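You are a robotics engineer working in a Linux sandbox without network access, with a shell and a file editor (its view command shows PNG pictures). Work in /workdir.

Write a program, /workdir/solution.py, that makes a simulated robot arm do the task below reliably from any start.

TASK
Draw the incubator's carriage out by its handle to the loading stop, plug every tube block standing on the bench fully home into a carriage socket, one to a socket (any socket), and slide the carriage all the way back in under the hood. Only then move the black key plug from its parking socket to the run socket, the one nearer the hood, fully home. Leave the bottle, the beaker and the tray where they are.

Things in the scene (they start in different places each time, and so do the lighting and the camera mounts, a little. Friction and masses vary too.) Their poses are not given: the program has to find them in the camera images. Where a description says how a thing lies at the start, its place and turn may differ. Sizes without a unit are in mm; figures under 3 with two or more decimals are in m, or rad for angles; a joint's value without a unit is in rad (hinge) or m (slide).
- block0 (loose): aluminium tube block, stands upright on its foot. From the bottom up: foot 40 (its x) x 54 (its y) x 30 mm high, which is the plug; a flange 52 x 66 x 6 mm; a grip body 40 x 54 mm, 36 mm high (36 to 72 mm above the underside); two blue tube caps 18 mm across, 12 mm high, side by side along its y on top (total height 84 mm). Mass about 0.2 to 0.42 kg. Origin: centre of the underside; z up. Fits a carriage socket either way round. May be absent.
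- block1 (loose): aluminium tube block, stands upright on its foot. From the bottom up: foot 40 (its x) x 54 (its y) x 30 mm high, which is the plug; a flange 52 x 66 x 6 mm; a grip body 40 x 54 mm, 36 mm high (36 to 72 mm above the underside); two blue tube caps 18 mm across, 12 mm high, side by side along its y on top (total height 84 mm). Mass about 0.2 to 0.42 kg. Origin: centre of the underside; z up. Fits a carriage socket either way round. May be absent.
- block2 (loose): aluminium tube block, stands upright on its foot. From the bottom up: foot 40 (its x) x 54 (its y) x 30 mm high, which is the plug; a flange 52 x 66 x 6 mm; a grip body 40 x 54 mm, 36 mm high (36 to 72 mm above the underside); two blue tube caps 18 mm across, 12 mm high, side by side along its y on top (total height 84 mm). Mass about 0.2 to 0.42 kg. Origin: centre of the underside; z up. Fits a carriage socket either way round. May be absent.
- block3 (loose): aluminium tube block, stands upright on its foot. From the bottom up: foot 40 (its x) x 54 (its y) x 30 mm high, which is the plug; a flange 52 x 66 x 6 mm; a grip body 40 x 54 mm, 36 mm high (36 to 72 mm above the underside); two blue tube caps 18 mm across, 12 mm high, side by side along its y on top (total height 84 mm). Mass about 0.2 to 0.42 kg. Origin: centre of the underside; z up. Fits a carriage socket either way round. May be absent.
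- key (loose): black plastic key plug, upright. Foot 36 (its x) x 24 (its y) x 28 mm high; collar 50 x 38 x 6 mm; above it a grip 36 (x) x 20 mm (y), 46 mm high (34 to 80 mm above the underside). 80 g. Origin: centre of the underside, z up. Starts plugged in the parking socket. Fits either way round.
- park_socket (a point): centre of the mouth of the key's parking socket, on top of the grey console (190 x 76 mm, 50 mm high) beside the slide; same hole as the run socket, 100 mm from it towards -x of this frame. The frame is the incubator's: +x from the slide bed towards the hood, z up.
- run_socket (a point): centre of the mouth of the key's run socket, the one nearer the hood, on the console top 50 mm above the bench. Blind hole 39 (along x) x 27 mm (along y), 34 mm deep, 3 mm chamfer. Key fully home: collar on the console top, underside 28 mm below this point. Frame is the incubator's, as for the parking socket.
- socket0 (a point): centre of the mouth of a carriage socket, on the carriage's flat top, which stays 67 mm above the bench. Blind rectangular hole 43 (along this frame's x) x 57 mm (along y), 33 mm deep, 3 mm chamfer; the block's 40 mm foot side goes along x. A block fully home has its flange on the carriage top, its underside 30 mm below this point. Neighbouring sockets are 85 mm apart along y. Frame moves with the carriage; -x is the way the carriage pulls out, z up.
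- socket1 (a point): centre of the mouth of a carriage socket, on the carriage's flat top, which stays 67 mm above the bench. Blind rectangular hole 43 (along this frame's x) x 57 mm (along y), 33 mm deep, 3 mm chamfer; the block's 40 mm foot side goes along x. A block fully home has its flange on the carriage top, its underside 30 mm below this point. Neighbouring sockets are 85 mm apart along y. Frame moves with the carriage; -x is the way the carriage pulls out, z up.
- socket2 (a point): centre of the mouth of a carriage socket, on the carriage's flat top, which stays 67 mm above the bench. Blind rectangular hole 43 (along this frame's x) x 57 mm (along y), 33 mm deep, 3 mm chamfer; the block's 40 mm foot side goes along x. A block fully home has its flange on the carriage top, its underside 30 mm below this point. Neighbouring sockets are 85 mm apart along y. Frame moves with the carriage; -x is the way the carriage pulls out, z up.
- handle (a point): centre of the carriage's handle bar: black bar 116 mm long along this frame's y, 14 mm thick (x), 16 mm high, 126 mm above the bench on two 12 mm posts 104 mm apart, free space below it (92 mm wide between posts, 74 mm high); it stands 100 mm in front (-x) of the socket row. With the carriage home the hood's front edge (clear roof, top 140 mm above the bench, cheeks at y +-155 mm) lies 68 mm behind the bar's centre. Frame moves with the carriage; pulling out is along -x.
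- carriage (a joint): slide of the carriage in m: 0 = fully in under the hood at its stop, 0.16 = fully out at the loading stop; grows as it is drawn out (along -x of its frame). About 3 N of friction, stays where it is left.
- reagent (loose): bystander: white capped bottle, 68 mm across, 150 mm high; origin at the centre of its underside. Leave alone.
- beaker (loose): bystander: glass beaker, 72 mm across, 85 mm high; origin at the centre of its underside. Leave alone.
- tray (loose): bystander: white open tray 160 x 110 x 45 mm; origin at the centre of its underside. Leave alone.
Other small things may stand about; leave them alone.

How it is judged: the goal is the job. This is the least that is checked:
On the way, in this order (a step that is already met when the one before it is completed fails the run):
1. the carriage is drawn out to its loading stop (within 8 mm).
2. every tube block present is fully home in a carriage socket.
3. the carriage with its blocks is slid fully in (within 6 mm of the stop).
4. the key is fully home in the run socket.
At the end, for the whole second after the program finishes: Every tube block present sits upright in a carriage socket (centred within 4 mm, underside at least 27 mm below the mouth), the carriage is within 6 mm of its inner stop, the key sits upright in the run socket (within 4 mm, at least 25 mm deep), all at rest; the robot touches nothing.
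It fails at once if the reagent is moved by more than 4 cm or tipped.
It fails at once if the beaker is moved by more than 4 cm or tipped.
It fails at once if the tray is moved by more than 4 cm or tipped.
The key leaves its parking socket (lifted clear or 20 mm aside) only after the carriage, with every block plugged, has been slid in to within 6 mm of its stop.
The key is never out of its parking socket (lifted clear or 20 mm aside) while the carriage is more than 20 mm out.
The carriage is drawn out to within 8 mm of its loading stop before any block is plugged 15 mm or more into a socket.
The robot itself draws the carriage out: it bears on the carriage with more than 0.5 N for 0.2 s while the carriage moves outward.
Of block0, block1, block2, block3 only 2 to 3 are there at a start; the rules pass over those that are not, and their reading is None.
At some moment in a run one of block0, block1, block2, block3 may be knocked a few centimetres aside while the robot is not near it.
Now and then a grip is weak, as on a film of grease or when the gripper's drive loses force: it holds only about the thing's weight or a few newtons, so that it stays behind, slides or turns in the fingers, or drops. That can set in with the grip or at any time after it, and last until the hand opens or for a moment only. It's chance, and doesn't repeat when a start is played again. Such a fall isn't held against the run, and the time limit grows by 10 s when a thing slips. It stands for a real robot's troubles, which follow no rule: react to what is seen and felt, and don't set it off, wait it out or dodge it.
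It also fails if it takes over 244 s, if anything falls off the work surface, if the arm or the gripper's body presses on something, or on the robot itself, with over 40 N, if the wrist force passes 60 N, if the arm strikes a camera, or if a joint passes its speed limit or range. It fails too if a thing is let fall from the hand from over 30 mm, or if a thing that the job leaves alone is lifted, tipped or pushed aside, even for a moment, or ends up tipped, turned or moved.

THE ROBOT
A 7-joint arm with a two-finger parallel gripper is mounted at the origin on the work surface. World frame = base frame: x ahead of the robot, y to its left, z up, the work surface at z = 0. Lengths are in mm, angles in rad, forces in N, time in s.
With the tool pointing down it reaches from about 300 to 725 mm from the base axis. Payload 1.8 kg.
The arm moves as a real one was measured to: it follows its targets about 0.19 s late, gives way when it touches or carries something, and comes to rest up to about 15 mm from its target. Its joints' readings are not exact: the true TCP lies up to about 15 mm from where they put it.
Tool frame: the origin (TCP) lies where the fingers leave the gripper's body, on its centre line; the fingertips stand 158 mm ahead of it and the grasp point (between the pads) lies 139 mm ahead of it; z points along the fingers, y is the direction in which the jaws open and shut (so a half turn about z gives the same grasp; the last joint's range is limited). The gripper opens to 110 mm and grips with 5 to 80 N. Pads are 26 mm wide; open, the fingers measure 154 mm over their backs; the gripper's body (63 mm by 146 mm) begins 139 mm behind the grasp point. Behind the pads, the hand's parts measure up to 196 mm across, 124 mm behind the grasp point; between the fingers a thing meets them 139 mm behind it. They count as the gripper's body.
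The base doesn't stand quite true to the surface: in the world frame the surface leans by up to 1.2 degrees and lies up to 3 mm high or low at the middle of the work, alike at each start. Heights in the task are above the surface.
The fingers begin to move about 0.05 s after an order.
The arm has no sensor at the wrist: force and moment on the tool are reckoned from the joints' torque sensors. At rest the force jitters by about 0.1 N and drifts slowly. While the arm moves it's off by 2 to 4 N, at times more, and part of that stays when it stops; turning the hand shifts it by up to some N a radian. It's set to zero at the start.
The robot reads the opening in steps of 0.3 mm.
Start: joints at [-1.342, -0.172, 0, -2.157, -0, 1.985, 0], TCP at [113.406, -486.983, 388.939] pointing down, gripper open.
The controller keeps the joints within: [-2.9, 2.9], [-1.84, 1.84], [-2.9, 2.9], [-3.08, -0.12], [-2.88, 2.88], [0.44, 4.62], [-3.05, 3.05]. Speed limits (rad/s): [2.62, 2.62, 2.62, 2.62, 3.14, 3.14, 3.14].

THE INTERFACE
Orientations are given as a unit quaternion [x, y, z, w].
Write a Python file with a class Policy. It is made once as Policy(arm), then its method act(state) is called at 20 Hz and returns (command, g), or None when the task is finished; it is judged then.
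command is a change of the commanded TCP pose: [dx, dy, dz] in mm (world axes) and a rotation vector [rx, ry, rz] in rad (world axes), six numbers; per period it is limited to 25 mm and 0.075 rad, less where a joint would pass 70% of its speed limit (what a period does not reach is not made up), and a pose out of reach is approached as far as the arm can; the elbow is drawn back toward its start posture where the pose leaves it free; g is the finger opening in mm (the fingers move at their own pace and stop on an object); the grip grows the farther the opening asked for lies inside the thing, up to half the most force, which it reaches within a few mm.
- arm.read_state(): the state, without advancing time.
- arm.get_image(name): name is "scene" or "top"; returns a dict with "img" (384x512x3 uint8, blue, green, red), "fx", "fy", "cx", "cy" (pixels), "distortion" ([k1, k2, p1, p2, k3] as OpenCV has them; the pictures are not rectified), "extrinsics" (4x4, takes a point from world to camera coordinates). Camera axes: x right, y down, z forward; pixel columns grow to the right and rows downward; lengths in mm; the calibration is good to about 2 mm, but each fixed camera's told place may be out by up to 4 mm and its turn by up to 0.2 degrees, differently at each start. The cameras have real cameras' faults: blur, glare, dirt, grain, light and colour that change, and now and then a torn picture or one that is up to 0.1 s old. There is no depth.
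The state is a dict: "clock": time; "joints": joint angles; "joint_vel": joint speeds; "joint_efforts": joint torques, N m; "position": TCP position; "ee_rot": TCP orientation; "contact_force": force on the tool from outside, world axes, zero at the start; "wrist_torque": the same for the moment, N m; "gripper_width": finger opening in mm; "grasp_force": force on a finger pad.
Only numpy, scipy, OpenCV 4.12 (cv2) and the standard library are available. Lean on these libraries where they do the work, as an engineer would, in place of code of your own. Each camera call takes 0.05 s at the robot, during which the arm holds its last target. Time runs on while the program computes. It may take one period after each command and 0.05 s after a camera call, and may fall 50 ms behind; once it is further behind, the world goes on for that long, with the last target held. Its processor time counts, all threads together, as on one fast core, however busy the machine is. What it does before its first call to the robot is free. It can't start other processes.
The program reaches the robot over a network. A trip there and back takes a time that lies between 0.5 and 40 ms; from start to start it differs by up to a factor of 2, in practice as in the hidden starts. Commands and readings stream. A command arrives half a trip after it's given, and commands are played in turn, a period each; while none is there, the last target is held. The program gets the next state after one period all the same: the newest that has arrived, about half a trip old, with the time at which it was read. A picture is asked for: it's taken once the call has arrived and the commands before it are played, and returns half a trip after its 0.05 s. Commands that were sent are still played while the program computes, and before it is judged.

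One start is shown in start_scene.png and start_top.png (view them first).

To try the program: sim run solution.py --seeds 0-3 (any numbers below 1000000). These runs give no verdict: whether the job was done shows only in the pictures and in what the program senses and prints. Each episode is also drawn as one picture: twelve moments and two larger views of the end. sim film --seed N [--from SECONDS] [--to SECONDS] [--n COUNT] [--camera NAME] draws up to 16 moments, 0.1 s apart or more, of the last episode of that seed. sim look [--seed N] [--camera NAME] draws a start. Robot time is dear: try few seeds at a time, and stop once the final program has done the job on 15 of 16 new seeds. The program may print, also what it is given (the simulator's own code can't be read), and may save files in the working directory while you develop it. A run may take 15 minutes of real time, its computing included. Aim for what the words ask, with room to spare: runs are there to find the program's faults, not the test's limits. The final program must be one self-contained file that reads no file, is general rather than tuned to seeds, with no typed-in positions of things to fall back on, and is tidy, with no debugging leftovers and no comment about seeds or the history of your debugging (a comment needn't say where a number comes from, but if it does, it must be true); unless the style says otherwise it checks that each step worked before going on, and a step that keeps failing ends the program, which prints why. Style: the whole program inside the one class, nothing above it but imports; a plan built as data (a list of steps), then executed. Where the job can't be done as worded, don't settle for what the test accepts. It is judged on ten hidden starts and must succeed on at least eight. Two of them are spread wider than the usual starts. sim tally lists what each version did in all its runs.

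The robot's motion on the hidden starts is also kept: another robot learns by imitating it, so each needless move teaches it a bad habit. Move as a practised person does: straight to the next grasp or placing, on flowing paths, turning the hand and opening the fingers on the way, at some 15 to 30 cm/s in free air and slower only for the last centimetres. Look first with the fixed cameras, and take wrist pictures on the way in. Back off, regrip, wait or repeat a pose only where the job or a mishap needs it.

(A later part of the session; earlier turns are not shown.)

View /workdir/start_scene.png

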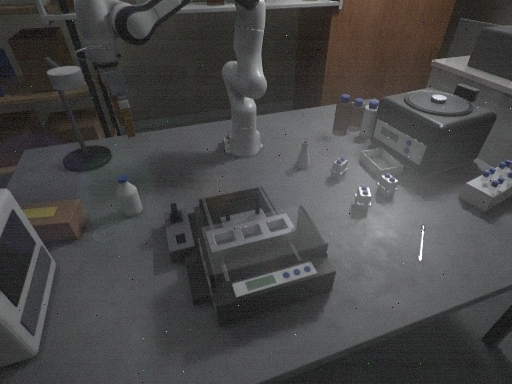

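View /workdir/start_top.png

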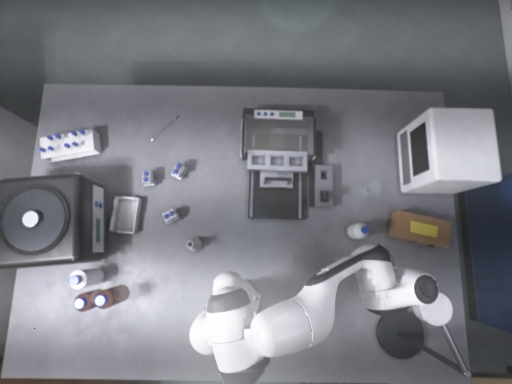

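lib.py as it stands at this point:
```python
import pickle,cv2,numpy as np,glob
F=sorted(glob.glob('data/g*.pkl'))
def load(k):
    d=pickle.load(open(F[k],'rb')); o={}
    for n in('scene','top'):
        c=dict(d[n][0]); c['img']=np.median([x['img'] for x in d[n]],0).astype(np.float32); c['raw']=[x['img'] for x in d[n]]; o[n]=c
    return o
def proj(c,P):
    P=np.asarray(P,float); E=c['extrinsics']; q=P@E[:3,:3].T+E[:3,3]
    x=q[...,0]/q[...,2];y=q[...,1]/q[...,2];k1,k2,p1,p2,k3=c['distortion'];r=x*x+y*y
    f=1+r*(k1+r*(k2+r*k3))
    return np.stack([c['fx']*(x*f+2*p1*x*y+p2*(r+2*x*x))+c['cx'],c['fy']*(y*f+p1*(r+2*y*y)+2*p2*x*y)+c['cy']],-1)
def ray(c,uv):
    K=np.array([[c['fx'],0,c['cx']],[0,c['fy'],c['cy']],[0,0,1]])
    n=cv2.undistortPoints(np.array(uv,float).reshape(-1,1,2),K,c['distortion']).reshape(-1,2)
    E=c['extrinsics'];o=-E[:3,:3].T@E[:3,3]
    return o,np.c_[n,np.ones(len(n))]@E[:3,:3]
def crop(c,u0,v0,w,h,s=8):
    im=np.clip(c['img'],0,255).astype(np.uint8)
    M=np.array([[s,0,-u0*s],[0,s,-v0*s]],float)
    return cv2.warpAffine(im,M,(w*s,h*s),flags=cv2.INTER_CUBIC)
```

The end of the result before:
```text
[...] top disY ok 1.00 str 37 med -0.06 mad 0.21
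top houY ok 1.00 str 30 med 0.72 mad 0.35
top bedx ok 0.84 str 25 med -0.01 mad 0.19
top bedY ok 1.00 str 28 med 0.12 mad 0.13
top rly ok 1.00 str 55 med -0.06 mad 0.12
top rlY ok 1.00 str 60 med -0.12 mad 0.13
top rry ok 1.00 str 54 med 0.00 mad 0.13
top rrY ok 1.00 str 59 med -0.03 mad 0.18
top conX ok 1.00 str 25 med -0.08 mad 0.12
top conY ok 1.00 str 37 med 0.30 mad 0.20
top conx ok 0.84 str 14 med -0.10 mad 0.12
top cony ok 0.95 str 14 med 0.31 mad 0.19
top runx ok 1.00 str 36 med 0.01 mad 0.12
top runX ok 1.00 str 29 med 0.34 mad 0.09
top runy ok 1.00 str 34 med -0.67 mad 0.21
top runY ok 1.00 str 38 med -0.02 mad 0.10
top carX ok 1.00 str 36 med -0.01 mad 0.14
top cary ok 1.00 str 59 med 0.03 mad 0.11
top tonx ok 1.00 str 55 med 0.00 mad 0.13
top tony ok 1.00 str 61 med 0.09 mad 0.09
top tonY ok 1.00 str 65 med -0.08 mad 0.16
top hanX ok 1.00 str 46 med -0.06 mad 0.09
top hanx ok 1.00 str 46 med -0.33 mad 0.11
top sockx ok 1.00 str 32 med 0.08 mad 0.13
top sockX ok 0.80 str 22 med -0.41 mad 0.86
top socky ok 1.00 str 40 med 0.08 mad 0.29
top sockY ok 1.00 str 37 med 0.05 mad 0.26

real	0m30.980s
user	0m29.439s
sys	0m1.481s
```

```bash
cd /workdir; cat > exp1.py <<'E'
import numpy as np, pickle, os
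from scipy.spatial.transform import Rotation as Rot
class Policy:
    def __init__(s, arm):
        s.arm=arm; s.gen=None; s.log=[]; s.pics=[]
    def act(s, st):
        s.st=st
        if s.gen is None:
            s.p=st['position'].copy(); s.yaw=-1.342; s.g=110; s.gen=s.run()
        try: c=next(s.gen)
        except StopIteration:
            pickle.dump((s.log,s.pics),open(f'data/e1_{os.getpid()}.pkl','wb')); print(os.getpid()); return None
        s.log.append((dict(st),s.p.copy(),s.yaw,s.g))
        return c,s.g
    def move(s,p,yaw,v=200,wait=20):
        p=np.array(p,float)+[0,0,158];p0=s.p.copy();y0=s.yaw
        n=int(max(np.linalg.norm(p-p0)/v*1.5,abs(yaw-y0)/1.2*1.5,.3)*20)
        for i in range(1,n+1):
            u=i/n;u=u*u*(3-2*u);q=p0+(p-p0)*u;y=y0+(yaw-y0)*u
            c=np.r_[q-s.p,0,0,y-s.yaw];s.p=q;s.yaw=y;yield c
        for i in range(wait):yield np.zeros(6)
    def snap(s):
        s.pics.append((s.arm.read_state(),{n:[s.arm.get_image(n) for _ in range(3)] for n in('scene','top')}))
    def touch(s):
        f0=s.st['contact_force'][2]
        while s.st['contact_force'][2]-f0<14 and s.p[2]>110:
            s.p[2]-=.75;yield np.array([0,0,-.75,0,0,0])
        for i in range(12):yield np.zeros(6)
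        s.snap()
    def run(s):
        s.snap();h=np.pi/2;s.g=60
        yield from s.move([480,-60,200],h);s.snap()
        yield from s.move([450,-60,170],h);s.snap()
        yield from s.move([450,-260,150],h);s.snap()
        yield from s.move([350,-60,150],h);s.snap()
        yield from s.move([350,-60,150],0);s.snap()
        yield from s.move([560,150,150],h);s.snap()
        yield from s.move([600,330,150],h);s.snap()
        yield from s.move([600,330,40],h);s.snap()
        yield from s.touch()
        yield from s.move([600,330,150],h)
        for d in([2,0,0],[4,0,0],[6,0,0],[6,3,0],[6,6,0],[6,6,3],[6,6,6],[0,0,0]):
            yield from s.move(np.add([600,330,150],d),h,wait=8)
        s.g=0
        yield from s.move([480,-60,170],h);s.snap()
E
sim run exp1.py --seeds 6
```

```text
seed 6: ran (43.86 s, 0.28 s of it while the program computed)
  peaks (forces smoothed over 0.04 s; joint_speed as a share of its limit): {'wrist_N': 14.53, 'joint_speed': 0.35}
  printed:
    9715
seed 6 drawn, picture: /workdir/pics/film_19_6.png
1 run
```

```bash
cd /workdir; cat > a1.py <<'E'
from lib import *
from scipy.spatial.transform import Rotation as Rot
np.set_printoptions(suppress=True,linewidth=200,precision=1)
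log,pics=pickle.load(open(glob.glob('data/e1_*')[0],'rb'))
for i,(st,p,y,g) in enumerate(log):
    if i%4==0:
        R=Rot.from_quat(st['ee_rot']);Rd=Rot.from_rotvec([0,0,y])*Rot.from_rotvec([np.pi,0,0])
        print('%.2f'%st['clock'],p,st['position']-p,np.degrees((R*Rd.inv()).as_rotvec()),st['contact_force'],'%.1f'%st['gripper_width'])
rows=[]
for n in('scene','top'):
  L=[]
  for st,im in pics:
    c=dict(im[n][0]);c['img']=np.median([x['img'] for x in im[n]],0)
    R=Rot.from_quat(st['ee_rot']).as_matrix();T=lambda P:np.array(P)@R.T+st['position']
    u=proj(c,T([0,0,100])).round()-40;a=crop(c,u[0],u[1],80,80,5);w=st['gripper_width']/2
    for P in[[x,y,z] for x in(-13,13) for y in(-w,w) for z in(158,100)]:
        cv2.circle(a,tuple(((proj(c,T(P))-u)*5).round().astype(int)),2,(0,0,255),-1)
    L.append(a)
  L+=[L[0]*0]*(12-len(L))
  rows+=[np.hstack(L[i:i+6]) for i in(0,6)]
cv2.imwrite('pics/a.png',np.vstack(rows))
E
python3 a1.py
```

View /workdir/pics/a.png

```text
0.00 [ 113.6 -487.   388.4] [-0.2 -0.2  0. ] [ 0.1  0.  -0.1] [0. 0. 0.] 110.4
0.51 [ 117.2 -482.8  388.1] [-3.7 -4.4  0.3] [ 0.1  0.  -1.7] [ 0.   0.  -0.1] 69.1
0.71 [ 125.2 -473.5  387.4] [ -9.4 -12.8   0.5] [ 0.1  0.1 -4.7] [-1.3 -0.8  0.8] 60.1
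0.91 [ 137.1 -459.6  386.5] [-13.  -22.1  -1.5] [ 0.4  0.3 -7.1] [-1.6 -1.1  0.5] 60.1
1.11 [ 152.4 -441.8  385.2] [-15.8 -28.9  -2.3] [ 0.7  0.5 -9.1] [-2.7 -0.5  0.4] 60.1
1.31 [ 170.7 -420.4  383.7] [-18.6 -33.4  -1.3] [  0.7   0.7 -10.7] [-3.1 -0.3  0.7] 60.1
1.51 [ 191.5 -396.2  381.9] [-21.3 -36.6  -0.3] [  0.6   1.1 -12.1] [-4.1 -0.4  1.2] 60.1
1.71 [ 214.3 -369.6  380. ] [-23.5 -39.    0.2] [  0.5   1.4 -13.2] [-3.  -2.2 -0.9] 60.1
1.91 [ 238.7 -341.2  378. ] [-24.9 -40.5   0.6] [  0.5   1.5 -14.1] [-4.9 -0.7 -0.3] 60.1
2.11 [ 264.2 -311.5  375.9] [-25.9 -41.    1. ] [  0.4   1.5 -14.8] [-5.3 -0.4 -0.2] 60.1
2.31 [ 290.2 -281.2  373.8] [-26.6 -40.7   1.3] [  0.3   1.6 -15.2] [-5.5 -1.5 -0. ] 60.1
2.51 [ 316.3 -250.7  371.6] [-27.3 -39.5   1.7] [  0.2   1.7 -15.3] [-4.7 -3.1 -0.2] 60.1
2.71 [ 342.1 -220.7  369.4] [-27.6 -38.1   1.9] [  0.    1.6 -15.2] [-6.2 -2.2  1.3] 60.1
2.91 [ 367.1 -191.6  367.4] [-28.3 -35.8   2.8] [ -0.3   1.4 -14.8] [-5.8 -3.2  0.8] 60.1
3.11 [ 390.7 -164.   365.4] [-30.2 -32.2   3.8] [ -0.6   1.1 -14.1] [-5.7 -4.5  0.8] 60.1
3.31 [ 412.6 -138.5  363.6] [-32.3 -28.6   1.4] [ -0.9   0.9 -13.2] [-4.8 -5.8 -0.2] 60.1
3.51 [ 432.2 -115.7  362. ] [-31.5 -25.6   0.6] [ -0.9   0.7 -12.1] [-5.3 -5.3  0.3] 60.1
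3.71 [449.1 -96.  360.6] [-28.7 -22.1   0.6] [ -0.7   0.5 -10.7] [-6.7 -5.8 -0.2] 60.1
3.91 [462.8 -80.1 359.4] [-24.9 -17.8   0.2] [-0.4  0.5 -9.1] [-5.7 -5.5 -1.2] 60.1
4.11 [472.8 -68.4 358.6] [-20.4 -12.8  -0.3] [-0.   0.5 -7.2] [-5.  -6.4  0.3] 60.1
4.31 [478.6 -61.6 358.1] [-15.1  -6.7  -1. ] [ 0.3  0.5 -5. ] [-4.9 -6.9  0. ] 60.1
4.51 [480. -60. 358.] [-9.   0.3 -1.7] [ 0.5  0.6 -2.6] [-4.5 -8.1 -0.7] 60.1
4.71 [480. -60. 358.] [-5.9  3.4 -2.1] [ 0.6  0.6 -1.4] [-5.3 -8.  -0.4] 60.1
4.91 [480. -60. 358.] [-5.5  2.6 -2.1] [ 0.7  0.6 -1.3] [-5.4 -7.5 -0.3] 60.1
5.11 [480. -60. 358.] [-5.5  2.2 -1.9] [ 0.7  0.6 -1.2] [-5.5 -7.4 -0.6] 60.1
5.31 [480. -60. 358.] [-5.5  2.3 -1.8] [ 0.7  0.6 -1.1] [-5.5 -7.4 -0.6] 60.1
5.51 [477.8 -60.  355.8] [-3.3  2.3  0.4] [ 0.7  0.6 -1. ] [-5.7 -7.4 -0.4] 60.1
6.03 [452.2 -60.  330.2] [21.9  2.1 25.1] [ 0.8  0.6 -1. ] [-4.9 -6.9  1. ] 60.1
6.22 [450. -60. 328.] [14.6  0.8  7.8] [ 0.9  1.1 -1.2] [-3.  -5.8  0.5] 60.1
6.42 [450. -60. 328.] [ 5.3  0.6 -5.9] [ 0.9  1.7 -1.2] [-4.2 -5.8 -0.1] 60.1
6.62 [450. -60. 328.] [ 4.4  1.2 -3.7] [ 0.9  1.4 -1.1] [-4.4 -6.1 -0.8] 60.1
6.83 [450. -60. 328.] [ 4.3  1.2 -1.9] [ 0.9  1.1 -1.1] [-4.5 -5.7 -1.5] 60.1
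7.03 [450. -60. 328.] [ 4.   1.1 -2.1] [ 0.9  1.2 -1. ] [-4.3 -5.7 -1.3] 60.1
7.53 [450.  -65.6 327.4] [ 3.9  6.7 -1.7] [ 0.9  1.2 -0.9] [-4.2 -5.7 -1. ] 60.1
7.73 [450.  -87.6 325.2] [ 3.5 25.2  0.6] [ 0.8  1.1 -1.1] [-3.9 -3.6 -0.2] 60.1
7.93 [ 450.  -120.9  321.9] [ 1.6 41.8  4.3] [ 0.7  0.9 -1.1] [-3.9 -3.4  0.7] 60.1
8.13 [ 450. -160.  318.] [-2.4 50.   6.1] [ 0.7  0.5 -1.1] [-5.2 -5.1  0.8] 60.1
8.33 [ 450.  -199.1  314.1] [-6.8 50.9  4.6] [ 0.8  0.3 -1.2] [-4.9 -4.  -0.1] 60.1
8.53 [ 450.  -232.4  310.8] [-7.9 45.6  4.1] [ 0.9  0.1 -1.3] [-4.6 -4.4  0.6] 60.1
8.73 [ 450.  -254.4  308.6] [-7.7 33.3  2.8] [ 0.8  0.1 -1.3] [-4.3 -4.3  0.9] 60.1
8.93 [ 450. -260.  308.] [-7.  14.4  0.2] [ 0.7  0.3 -1.2] [-4.6 -5.6  0.5] 60.1
9.13 [ 450. -260.  308.] [-5.2  4.7 -1.8] [ 0.6  0.4 -1.1] [-4.1 -4.8 -0.2] 60.1
9.33 [ 450. -260.  308.] [-4.1  4.3 -2. ] [ 0.6  0.4 -1. ] [-4.4 -5.4 -0.1] 60.1
9.53 [ 450. -260.  308.] [-3.7  4.7 -1.7] [ 0.6  0.4 -1. ] [-4.4 -6.  -0.1] 60.1
9.73 [ 450. -260.  308.] [-3.8  4.6 -1.7] [ 0.6  0.4 -1. ] [-4.4 -5.9 -0.4] 60.1
9.93 [ 449.7 -259.5  308. ] [-3.5  4.  -1.7] [ 0.5  0.4 -1. ] [-4.3 -5.9 -0.3] 60.1
10.45 [ 443.8 -247.6  308. ] [ 2.5 -7.7 -1.7] [ 0.5  0.4 -1. ] [-4.5 -6.  -0.2] 60.1
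10.65 [ 431.7 -223.5  308. ] [ 16.1 -27.2  -2.4] [ 0.5  0.5 -0.4] [-4.1 -8.1  0.8] 60.1
10.85 [ 415.7 -191.3  308. ] [ 26.9 -41.9  -5.7] [0.9 1.1 0.4] [-3.4 -8.   0.5] 60.1
11.05 [ 397.7 -155.5  308. ] [ 31.5 -48.6  -5.6] [1.  1.5 0.6] [-4.3 -8.2 -0.2] 60.1
11.25 [ 380.1 -120.1  308. ] [ 32.2 -47.9  -3.9] [0.6 1.7 0.9] [-2.6 -7.4  0.7] 60.1
11.45 [364.8 -89.6 308. ] [ 29.6 -41.8  -3.2] [0.1 1.6 1. ] [-3.5 -6.9  0.8] 60.1
11.65 [354.1 -68.1 308. ] [ 23.9 -31.   -3.1] [-0.1  1.2  1. ] [-3.6 -7.5  0.1] 60.1
11.85 [350. -60. 308.] [ 14.8 -15.8  -3.1] [-0.3  0.8  1. ] [-3.4 -6.4  0.3] 60.1
12.05 [350. -60. 308.] [ 6.8 -5.4 -2.4] [-0.5  0.5  1. ] [-4.2 -6.1  0.2] 60.1
12.25 [350. -60. 308.] [ 4.7 -4.3 -2.1] [-0.6  0.3  0.8] [-4.2 -7.  -0.2] 60.1
12.45 [350. -60. 308.] [ 4.6 -4.  -2.2] [-0.6  0.3  0.8] [-4.3 -7.2  0.3] 60.1
12.65 [350. -60. 308.] [ 4.7 -3.4 -2.2] [-0.5  0.3  0.7] [-4.1 -7.7  0.2] 60.1
12.85 [350. -60. 308.] [ 4.7 -3.  -2.1] [-0.3  0.2  0.7] [-4.3 -7.9 -0.2] 60.1
13.36 [350. -60. 308.] [ 4.7 -2.5 -2.1] [-0.1  0.2  3.2] [-4.2 -7.7 -0.3] 60.1
13.56 [350. -60. 308.] [ 4.7 -2.6 -2.1] [-0.1  0.2  8.2] [-4.  -8.3 -0.4] 60.1
13.76 [350. -60. 308.] [ 4.7 -2.6 -2.1] [-0.1  0.2 12.7] [-4.1 -8.  -0. ] 60.1
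13.96 [350. -60. 308.] [ 4.8 -2.2 -2.4] [-0.1  0.3 15.9] [-4.8 -7.4 -0.6] 60.1
14.16 [350. -60. 308.] [ 4.9 -1.9 -2.9] [-0.1  0.3 17.6] [-5.2 -5.6  0.3] 60.1
14.36 [350. -60. 308.] [ 5. -2. -3.] [-0.1  0.2 17.8] [-4.7 -4.2  0.1] 60.1
14.56 [350. -60. 308.] [ 5.2 -2.1 -3. ] [-0.1  0.2 16.5] [-6.3 -3.8  0.9] 60.1
14.76 [350. -60. 308.] [ 5.1 -2.2 -3. ] [-0.2  0.2 13.9] [-5.4 -3.6  1.5] 60.1
14.96 [350. -60. 308.] [ 4.9 -2.3 -3. ] [-0.2  0.2  9.8] [-5.5 -1.6  1.5] 60.1
15.16 [350. -60. 308.] [ 4.9 -2.4 -2.9] [-0.3  0.2  4.4] [-4.5 -1.6  1. ] 60.1
15.36 [350. -60. 308.] [ 4.9 -2.4 -2.9] [-0.3  0.2  1.6] [-4.2 -1.8  1.1] 60.1
15.56 [350. -60. 308.] [ 4.8 -2.5 -2.8] [-0.2  0.1  0.9] [-4.2 -1.7  1.1] 60.1
15.76 [350. -60. 308.] [ 5.  -2.1 -2.3] [ 0.1 -0.   0.6] [-4.3 -1.2  0.4] 60.1
15.96 [350. -60. 308.] [ 5.1 -1.  -1.8] [ 0.5 -0.2  0.4] [-3.7 -1.9 -0.2] 60.1
16.16 [350.3 -59.7 308. ] [ 4.5 -1.1 -1.6] [ 0.5 -0.2  0.3] [-3.9 -1.8 -0.1] 60.1
16.68 [357.5 -52.5 308. ] [-3.  -7.8 -1.4] [ 0.6 -0.1 -2.7] [-3.6 -2.2  0.1] 60.1
16.88 [372.8 -37.2 308. ] [-17.3 -16.8  -1.4] [ 0.3 -0.1 -7.7] [-4.8 -3.4  0.2] 60.1
17.07 [394.2 -15.8 308. ] [-31.6 -22.1  -0.6] [  0.1   0.1 -11.5] [-5.6 -2.6  0.3] 60.1
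17.27 [419.8   9.8 308. ] [-39.7 -27.    1.4] [  0.   -0.1 -14.1] [-7.2 -2.8 -0.2] 60.1
17.48 [447.8  37.8 308. ] [-44.3 -30.7   2.5] [  0.1  -0.2 -15.6] [-6.4 -3.4 -0.8] 60.1
17.68 [476.3  66.3 308. ] [-46.1 -32.5   2.9] [  0.2  -0.2 -16.1] [-6.9 -4.3 -0.8] 60.1
17.88 [503.4  93.4 308. ] [-45.  -32.1   3. ] [  0.3  -0.1 -15.6] [-6. -5. -0.] 60.1
18.07 [527.2 117.2 308. ] [-40.4 -29.5   2.4] [  0.5  -0.3 -14.1] [-6.5 -5.8  0. ] 60.1
18.27 [545.7 135.7 308. ] [-32.5 -24.    0.9] [  0.7  -0.7 -11.7] [-6.1 -5.7  1.5] 60.1
18.48 [557.2 147.2 308. ] [-22.9 -15.7  -0.7] [ 0.8 -0.8 -8.2] [-5.4 -6.6  0.5] 60.1
18.68 [560. 150. 308.] [-11.2  -5.2  -1.8] [ 0.9 -0.6 -3.8] [-5.3 -6.6  0.2] 60.1
18.88 [560. 150. 308.] [-4.7  0.6 -2.8] [ 0.9 -0.5 -1.7] [-5.2 -7.6 -0.6] 60.1
19.07 [560. 150. 308.] [-3.4  0.7 -2.8] [ 0.9 -0.4 -1.3] [-5.1 -7.  -0.3] 60.1
19.27 [560. 150. 308.] [-3.1  0.3 -2.6] [ 0.8 -0.4 -1.2] [-4.6 -6.4 -0.4] 60.1
19.48 [560. 150. 308.] [-3.1  0.3 -2.6] [ 0.7 -0.4 -1.2] [-4.6 -6.2 -0.1] 60.1
19.68 [560.2 150.7 308. ] [-3.2 -0.5 -2.7] [ 0.7 -0.4 -1.1] [-4.3 -6.3 -0.1] 60.1
20.18 [563.6 166.2 308. ] [ -6.5 -15.6  -2.6] [ 0.6 -0.4 -1.1] [-4.4 -6.6  0.2] 60.1
20.38 [570.4 196.7 308. ] [-11.9 -36.2  -1.4] [ 0.7 -0.5 -0.2] [-4.3 -8.5  0.1] 60.1
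20.58 [578.9 235.  308. ] [-16.2 -47.9  -0.1] [ 1.  -0.5  0.4] [-4.5 -9.3  1.2] 60.1
20.78 [587.6 274.2 308. ] [-18.6 -49.4   0.4] [ 1.2 -0.4  0.5] [-4.7 -7.4  0.6] 60.1
20.98 [595.  307.3 308. ] [-18.5 -42.7   0.3] [ 1.2 -0.3  0.6] [-5.3 -7.2  0. ] 60.1
21.18 [599.4 327.2 308. ] [-15.2 -28.1  -0.3] [ 1.2 -0.2  0.7] [-4.5 -7.2 -0.5] 60.1
21.38 [600. 330. 308.] [-9.6 -7.4 -1.5] [ 1.3 -0.   0.7] [-3.5 -6.7  0.7] 60.1
21.58 [600. 330. 308.] [-5.4 -0.2 -2.9] [1.3 0.1 0.7] [-5.1 -6.6  1. ] 60.1
21.78 [600. 330. 308.] [-2.8 -2.1 -2.7] [1.1 0.  0.4] [-4.9 -6.1  1. ] 60.1
21.98 [600. 330. 308.] [-2.2 -2.6 -2.2] [ 0.9 -0.1  0.4] [-4.8 -5.7  0.4] 60.1
22.18 [600. 330. 308.] [-2.3 -2.4 -2.2] [ 0.7 -0.2  0.4] [-5.  -5.2  0.5] 60.1
22.70 [600.  330.  303.3] [-2.  -2.6  2.4] [ 0.5 -0.3  0.4] [-5.4 -5.1  0.3] 60.1
22.90 [600.  330.  273.2] [-2.  -2.9 30.6] [ 0.3 -0.2  0.4] [-5.2 -5.2  1.9] 60.1
23.10 [600.  330.  232.8] [-1.3 -2.6 51.8] [-0.   0.4  0.4] [-4.1 -6.3  2.6] 60.1
23.30 [600.  330.  202.7] [-0.4 -1.9 40.2] [-0.1  0.7  0.4] [-5.  -7.3  1.3] 60.1
23.50 [600. 330. 198.] [-0.7 -2.1  6.5] [-0.2  1.   0.3] [-5.7 -6.4 -0. ] 60.1
23.70 [600. 330. 198.] [-0.3 -2.  -5.4] [-0.3  1.1  0.3] [-4.7 -6.6  1.3] 60.1
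23.90 [600. 330. 198.] [ 0.2 -1.7 -5. ] [-0.3  0.9  0.4] [-5.  -6.7  0.9] 60.1
24.10 [600. 330. 198.] [ 0.3 -1.7 -5.1] [-0.4  0.8  0.4] [-4.9 -6.6  0.9] 60.1
24.30 [600. 330. 198.] [ 0.4 -1.9 -5.1] [-0.5  0.7  0.4] [-4.8 -6.7  0.8] 60.1
24.81 [600.  330.  196.5] [ 0.5 -2.  -3.7] [-0.7  0.7  0.4] [-4.8 -6.6  0.7] 60.1
25.01 [600.  330.  193.5] [ 0.7 -2.1 -0.7] [-0.7  0.6  0.4] [-5.  -6.6  0.8] 60.1
25.21 [600.  330.  190.5] [ 0.8 -2.1  2.3] [-0.7  0.6  0.4] [-4.7 -6.5  1.1] 60.1
25.41 [600.  330.  187.5] [ 0.8 -2.1  4.9] [-0.7  0.5  0.3] [-4.7 -6.3  1.4] 60.1
25.61 [600.  330.  184.5] [ 0.5 -2.2  5.4] [-0.7  0.5  0.3] [-4.  -6.1  1.3] 60.1
25.81 [600.  330.  181.5] [ 0.4 -2.2  5.1] [-0.7  0.5  0.3] [-3.6 -6.4  1.4] 60.1
26.01 [600.  330.  178.5] [ 0.4 -2.2  4.9] [-0.7  0.5  0.2] [-4.1 -6.7  1.4] 60.1
26.21 [600.  330.  175.5] [ 0.4 -2.1  5. ] [-0.7  0.5  0.2] [-4.  -6.4  1.1] 60.1
26.41 [600.  330.  172.5] [ 0.4 -2.1  5. ] [-0.7  0.5  0.2] [-4.  -6.9  1.5] 60.1
26.61 [600.  330.  169.5] [ 0.4 -2.1  5. ] [-0.7  0.5  0.2] [-4.2 -6.5  1.7] 60.1
26.81 [600.  330.  166.5] [ 0.4 -2.1  5. ] [-0.7  0.5  0.1] [-3.7 -6.5  1.8] 60.1
27.01 [600.  330.  163.5] [ 0.4 -2.   5. ] [-0.7  0.5  0.1] [-4.  -6.4  1.8] 60.1
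27.21 [600.  330.  160.5] [ 0.3 -2.   5. ] [-0.7  0.5  0.1] [-4.2 -7.1  2.1] 60.1
27.41 [600.  330.  157.5] [ 0.3 -2.   5. ] [-0.7  0.5  0.1] [-4.  -6.7  2.5] 60.1
27.61 [600.  330.  154.5] [ 0.3 -2.   5. ] [-0.7  0.5  0.1] [-3.5 -6.2  2.6] 60.1
27.81 [600.  330.  151.5] [ 0.4 -1.9  7.4] [-0.7  0.5  0.1] [-5.1 -6.9  5.2] 60.1
28.01 [600.  330.  148.5] [ 0.4 -1.9 10.3] [-0.7  0.5  0. ] [-5.3 -6.8  5.9] 60.1
28.21 [600.  330.  145.5] [ 0.3 -1.9 13.1] [-0.7  0.5  0. ] [-5.8 -7.2  7.8] 60.1
28.41 [600.  330.  142.5] [ 0.3 -1.9 15.9] [-0.7  0.5  0. ] [-6.1 -7.2  9.3] 59.8
28.61 [600.  330.  139.5] [ 0.2 -1.9 18.7] [-0.7  0.4  0. ] [-6.6 -7.7 10.8] 59.8
28.81 [600.  330.  136.5] [ 0.2 -1.9 21.5] [-0.7  0.4  0. ] [-7.1 -8.1 12.4] 59.8
29.01 [600.  330.  133.5] [ 0.1 -1.9 24.3] [-0.7  0.4  0. ] [-7.7 -8.5 14.1] 59.8
29.21 [600.  330.  132.8] [ 0.1 -1.9 24.9] [-0.7  0.4  0. ] [-8.1 -8.8 15.6] 59.8
29.41 [600.  330.  132.8] [ 0.1 -1.9 24.9] [-0.7  0.4  0. ] [-8.1 -8.8 15.6] 59.8
29.61 [600.  330.  132.8] [ 0.1 -1.9 24.9] [-0.7  0.4  0. ] [-8.  -8.8 15.6] 59.8
30.12 [600.  330.  139.2] [ 0.1 -1.9 18.4] [-0.7  0.4 -0. ] [-8.2 -8.8 15.6] 59.8
30.32 [600. 330. 164.] [ 0.2 -1.8 -6. ] [-0.7  0.3 -0. ] [-7.8 -8.9 11.4] 59.8
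30.52 [600.  330.  200.3] [  0.7  -1.6 -40. ] [-0.5  0.2 -0. ] [-4.9 -6.8 -0.4] 60.1
30.73 [600.  330.  240.4] [  3.5  -0.4 -60.2] [-0.3 -0.4 -0.1] [-3.7 -5.7 -1.9] 60.1
30.93 [600.  330.  276.7] [  5.2   0.2 -53.1] [-0.2 -0.6 -0.1] [-4.2 -6.4  0.1] 60.1
31.12 [600.  330.  301.5] [  4.2  -0.3 -34.9] [-0.2 -0.8 -0.2] [-5.4 -5.5 -0.6] 60.1
31.32 [600. 330. 308.] [  2.9  -0.9 -13. ] [-0.2 -0.9 -0.3] [-5.  -6.   0.4] 60.1
31.52 [600. 330. 308.] [ 2.5 -1.  -3.5] [-0.2 -0.8 -0.3] [-5.6 -5.8 -0.5] 60.1
31.73 [600. 330. 308.] [ 2.1 -1.2 -3.7] [-0.3 -0.7 -0.3] [-5.4 -5.7 -1. ] 60.1
31.93 [600. 330. 308.] [ 2.1 -1.3 -3.7] [-0.3 -0.7 -0.3] [-5.4 -5.6 -1.3] 60.1
32.12 [600. 330. 308.] [ 2.1 -1.3 -3.7] [-0.3 -0.7 -0.3] [-5.5 -5.6 -1.2] 60.1
32.33 [600.1 330.  308. ] [ 1.9 -1.3 -3.7] [-0.3 -0.7 -0.3] [-5.4 -5.7 -1.1] 60.1
32.52 [601.9 330.  308. ] [ 0.3 -1.3 -3.7] [-0.3 -0.7 -0.3] [-5.4 -5.5 -1.1] 60.1
32.73 [602. 330. 308.] [ 0.4 -1.8 -3.7] [-0.3 -0.7 -0.3] [-5.6 -5.5 -0.9] 60.1
32.92 [602. 330. 308.] [ 0.5 -2.1 -3.7] [-0.3 -0.7 -0.4] [-5.6 -5.1 -0.8] 60.1
33.12 [603. 330. 308.] [-0.5 -2.1 -3.7] [-0.3 -0.7 -0.4] [-5.5 -5.3 -0.8] 60.1
33.33 [604. 330. 308.] [-1.4 -2.2 -3.7] [-0.3 -0.7 -0.4] [-5.7 -5.2 -0.7] 60.1
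33.52 [604. 330. 308.] [-1.  -2.7 -3.3] [-0.4 -0.7 -0.4] [-5.5 -5.4 -0.2] 60.1
33.73 [604.1 330.  308. ] [-1.1 -2.7 -3.1] [-0.3 -0.7 -0.4] [-5.7 -5.4 -0.1] 60.1
33.92 [605.9 330.  308. ] [-2.8 -2.7 -3. ] [-0.4 -0.7 -0.4] [-5.7 -5.3 -0.2] 60.1
34.12 [606. 330. 308.] [-2.5 -3.  -2.3] [-0.4 -0.8 -0.5] [-5.4 -5.4 -0.2] 60.1
34.33 [606. 330. 308.] [-2.1 -3.1 -1.8] [-0.4 -0.8 -0.5] [-5.  -5.4 -0.4] 60.1
34.52 [606.  331.5 308. ] [-2.1 -4.6 -2. ] [-0.4 -0.8 -0.5] [-4.8 -5.5 -0.2] 60.1
34.73 [606. 333. 308.] [-1.9 -5.7 -2. ] [-0.4 -0.7 -0.5] [-5.2 -5.6 -0.2] 60.1
34.92 [606. 333. 308.] [-1.9 -4.1 -2. ] [-0.3 -0.8 -0.4] [-5.6 -6.3 -0.5] 60.1
35.12 [606.  333.2 308. ] [-1.8 -3.8 -2.1] [-0.3 -0.7 -0.3] [-5.6 -6.6 -0.3] 60.1
35.33 [606.  335.8 308. ] [-1.7 -6.3 -2.1] [-0.3 -0.7 -0.3] [-5.6 -6.6 -0.4] 60.1
35.52 [606. 336. 308.] [-1.7 -5.  -1.9] [-0.3 -0.7 -0.2] [-5.4 -6.3 -0.6] 60.1
35.73 [606. 336. 308.] [-1.8 -3.8 -2. ] [-0.3 -0.7 -0.2] [-5.1 -7.  -0.4] 60.1
35.92 [606.  336.  309.5] [-1.7 -3.7 -3.6] [-0.3 -0.7 -0.2] [-5.1 -6.9 -0.5] 60.1
36.12 [606. 336. 311.] [-1.6 -3.7 -4.3] [-0.3 -0.7 -0.2] [-5.2 -6.4 -0.7] 60.1
36.33 [606. 336. 311.] [-1.2 -3.5 -2.7] [-0.3 -0.7 -0.2] [-5.6 -6.4 -1.4] 60.1
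36.52 [606.  336.  311.2] [-1.2 -3.5 -2.6] [-0.3 -0.7 -0.2] [-5.5 -6.4 -1.5] 60.1
36.73 [606.  336.  313.8] [-1.2 -3.5 -5.1] [-0.3 -0.7 -0.2] [-5.2 -6.4 -1.6] 60.1
36.92 [606. 336. 314.] [-1.  -3.4 -3.9] [-0.3 -0.7 -0.2] [-5.6 -6.2 -1.6] 60.1
37.12 [606. 336. 314.] [-0.7 -3.3 -2.9] [-0.3 -0.7 -0.2] [-5.4 -6.4 -1.9] 60.1
37.33 [603. 333. 311.] [ 2.3 -0.3  0.1] [-0.3 -0.7 -0.2] [-5.3 -6.3 -2.1] 60.1
37.52 [600. 330. 308.] [5.2 2.5 2.8] [-0.4 -0.7 -0.2] [-5.3 -6.  -1.5] 60.1
37.73 [600. 330. 308.] [ 3.8  0.8 -0.8] [-0.6 -0.3 -0.2] [-5.  -5.9 -0.3] 60.1
37.92 [599.9 329.7 308. ] [ 3.5  0.7 -1.8] [-0.7 -0.2 -0.3] [-4.5 -5.8 -0.2] 60.1
38.12 [597.7 322.6 308.4] [ 5.7  7.6 -2.2] [-0.7 -0.2 -0.3] [-4.5 -5.8 -0.1] 15.0
38.33 [592.9 307.  309.2] [10.5 19.8 -4.8] [-0.9 -0.1 -0.5] [-4.4 -5.3 -0.5] 0.5
38.52 [586.  284.4 310.3] [15.2 30.6 -7.3] [-1.3  0.3 -0.6] [-5.2 -3.5  0. ] 0.5
38.73 [577.2 256.  311.8] [20.  37.6 -7. ] [-1.4  0.4 -0.7] [-3.3 -5.1  0.4] 0.5
38.92 [567.1 223.2 313.5] [23.6 42.1 -6.5] [-1.5  0.5 -0.7] [-4.6 -4.6  0.7] 0.5
39.12 [556.1 187.2 315.3] [25.7 45.  -6.3] [-1.5  0.6 -0.7] [-4.6 -3.9  0. ] 0.5
39.33 [544.4 149.4 317.3] [26.5 46.1 -6.2] [-1.6  0.8 -0.8] [-4.8 -5.   0.1] 0.5
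39.52 [532.6 111.1 319.2] [26.3 45.6 -5.9] [-1.5  1.  -0.8] [-5.3 -5.4  0.5] 0.5
39.73 [521.1  73.6 321.1] [25.1 43.9 -5.6] [-1.3  1.2 -0.9] [-4.6 -5.2  0.1] 0.5
39.92 [510.2  38.3 323. ] [23.2 41.1 -5.3] [-1.   1.3 -1. ] [-3.5 -4.5  0. ] 0.5
40.12 [500.4   6.4 324.6] [20.6 37.3 -4.8] [-0.5  1.4 -1.2] [-3.2 -4.7  0.3] 0.5
40.33 [492.1 -20.7 326. ] [17.6 32.3 -4.4] [ 0.   1.5 -1.3] [-4.6 -4.2  0.7] 0.5
40.52 [485.7 -41.6 327.1] [14.4 25.9 -3.9] [ 0.3  1.4 -1.3] [-4.7 -4.5 -0. ] 0.5
40.73 [481.5 -55.2 327.8] [10.9 17.8 -3.3] [ 0.5  1.4 -1.3] [-3.8 -5.1  0.2] 0.5
40.92 [480. -60. 328.] [ 7.1  8.3 -2.7] [ 0.5  1.3 -1.3] [-4.7 -4.6 -1.2] 0.5
41.12 [480. -60. 328.] [ 4.6  1.6 -2.4] [ 0.6  1.3 -1.3] [-4.5 -4.8 -1.4] 0.5
41.33 [480. -60. 328.] [ 4.1  0.9 -2.5] [ 0.6  1.3 -1.2] [-4.  -5.1 -1.1] 0.5
41.52 [480. -60. 328.] [ 4.1  1.6 -2.5] [ 0.5  1.3 -1.1] [-4.2 -5.5 -0.9] 0.5
41.73 [480. -60. 328.] [ 4.1  1.4 -2.5] [ 0.4  1.3 -1.1] [-4.2 -5.5 -1. ] 0.5
41.92 [480. -60. 328.] [ 4.   1.1 -2.4] [ 0.3  1.3 -1. ] [-4.3 -5.2 -1. ] 0.5
```

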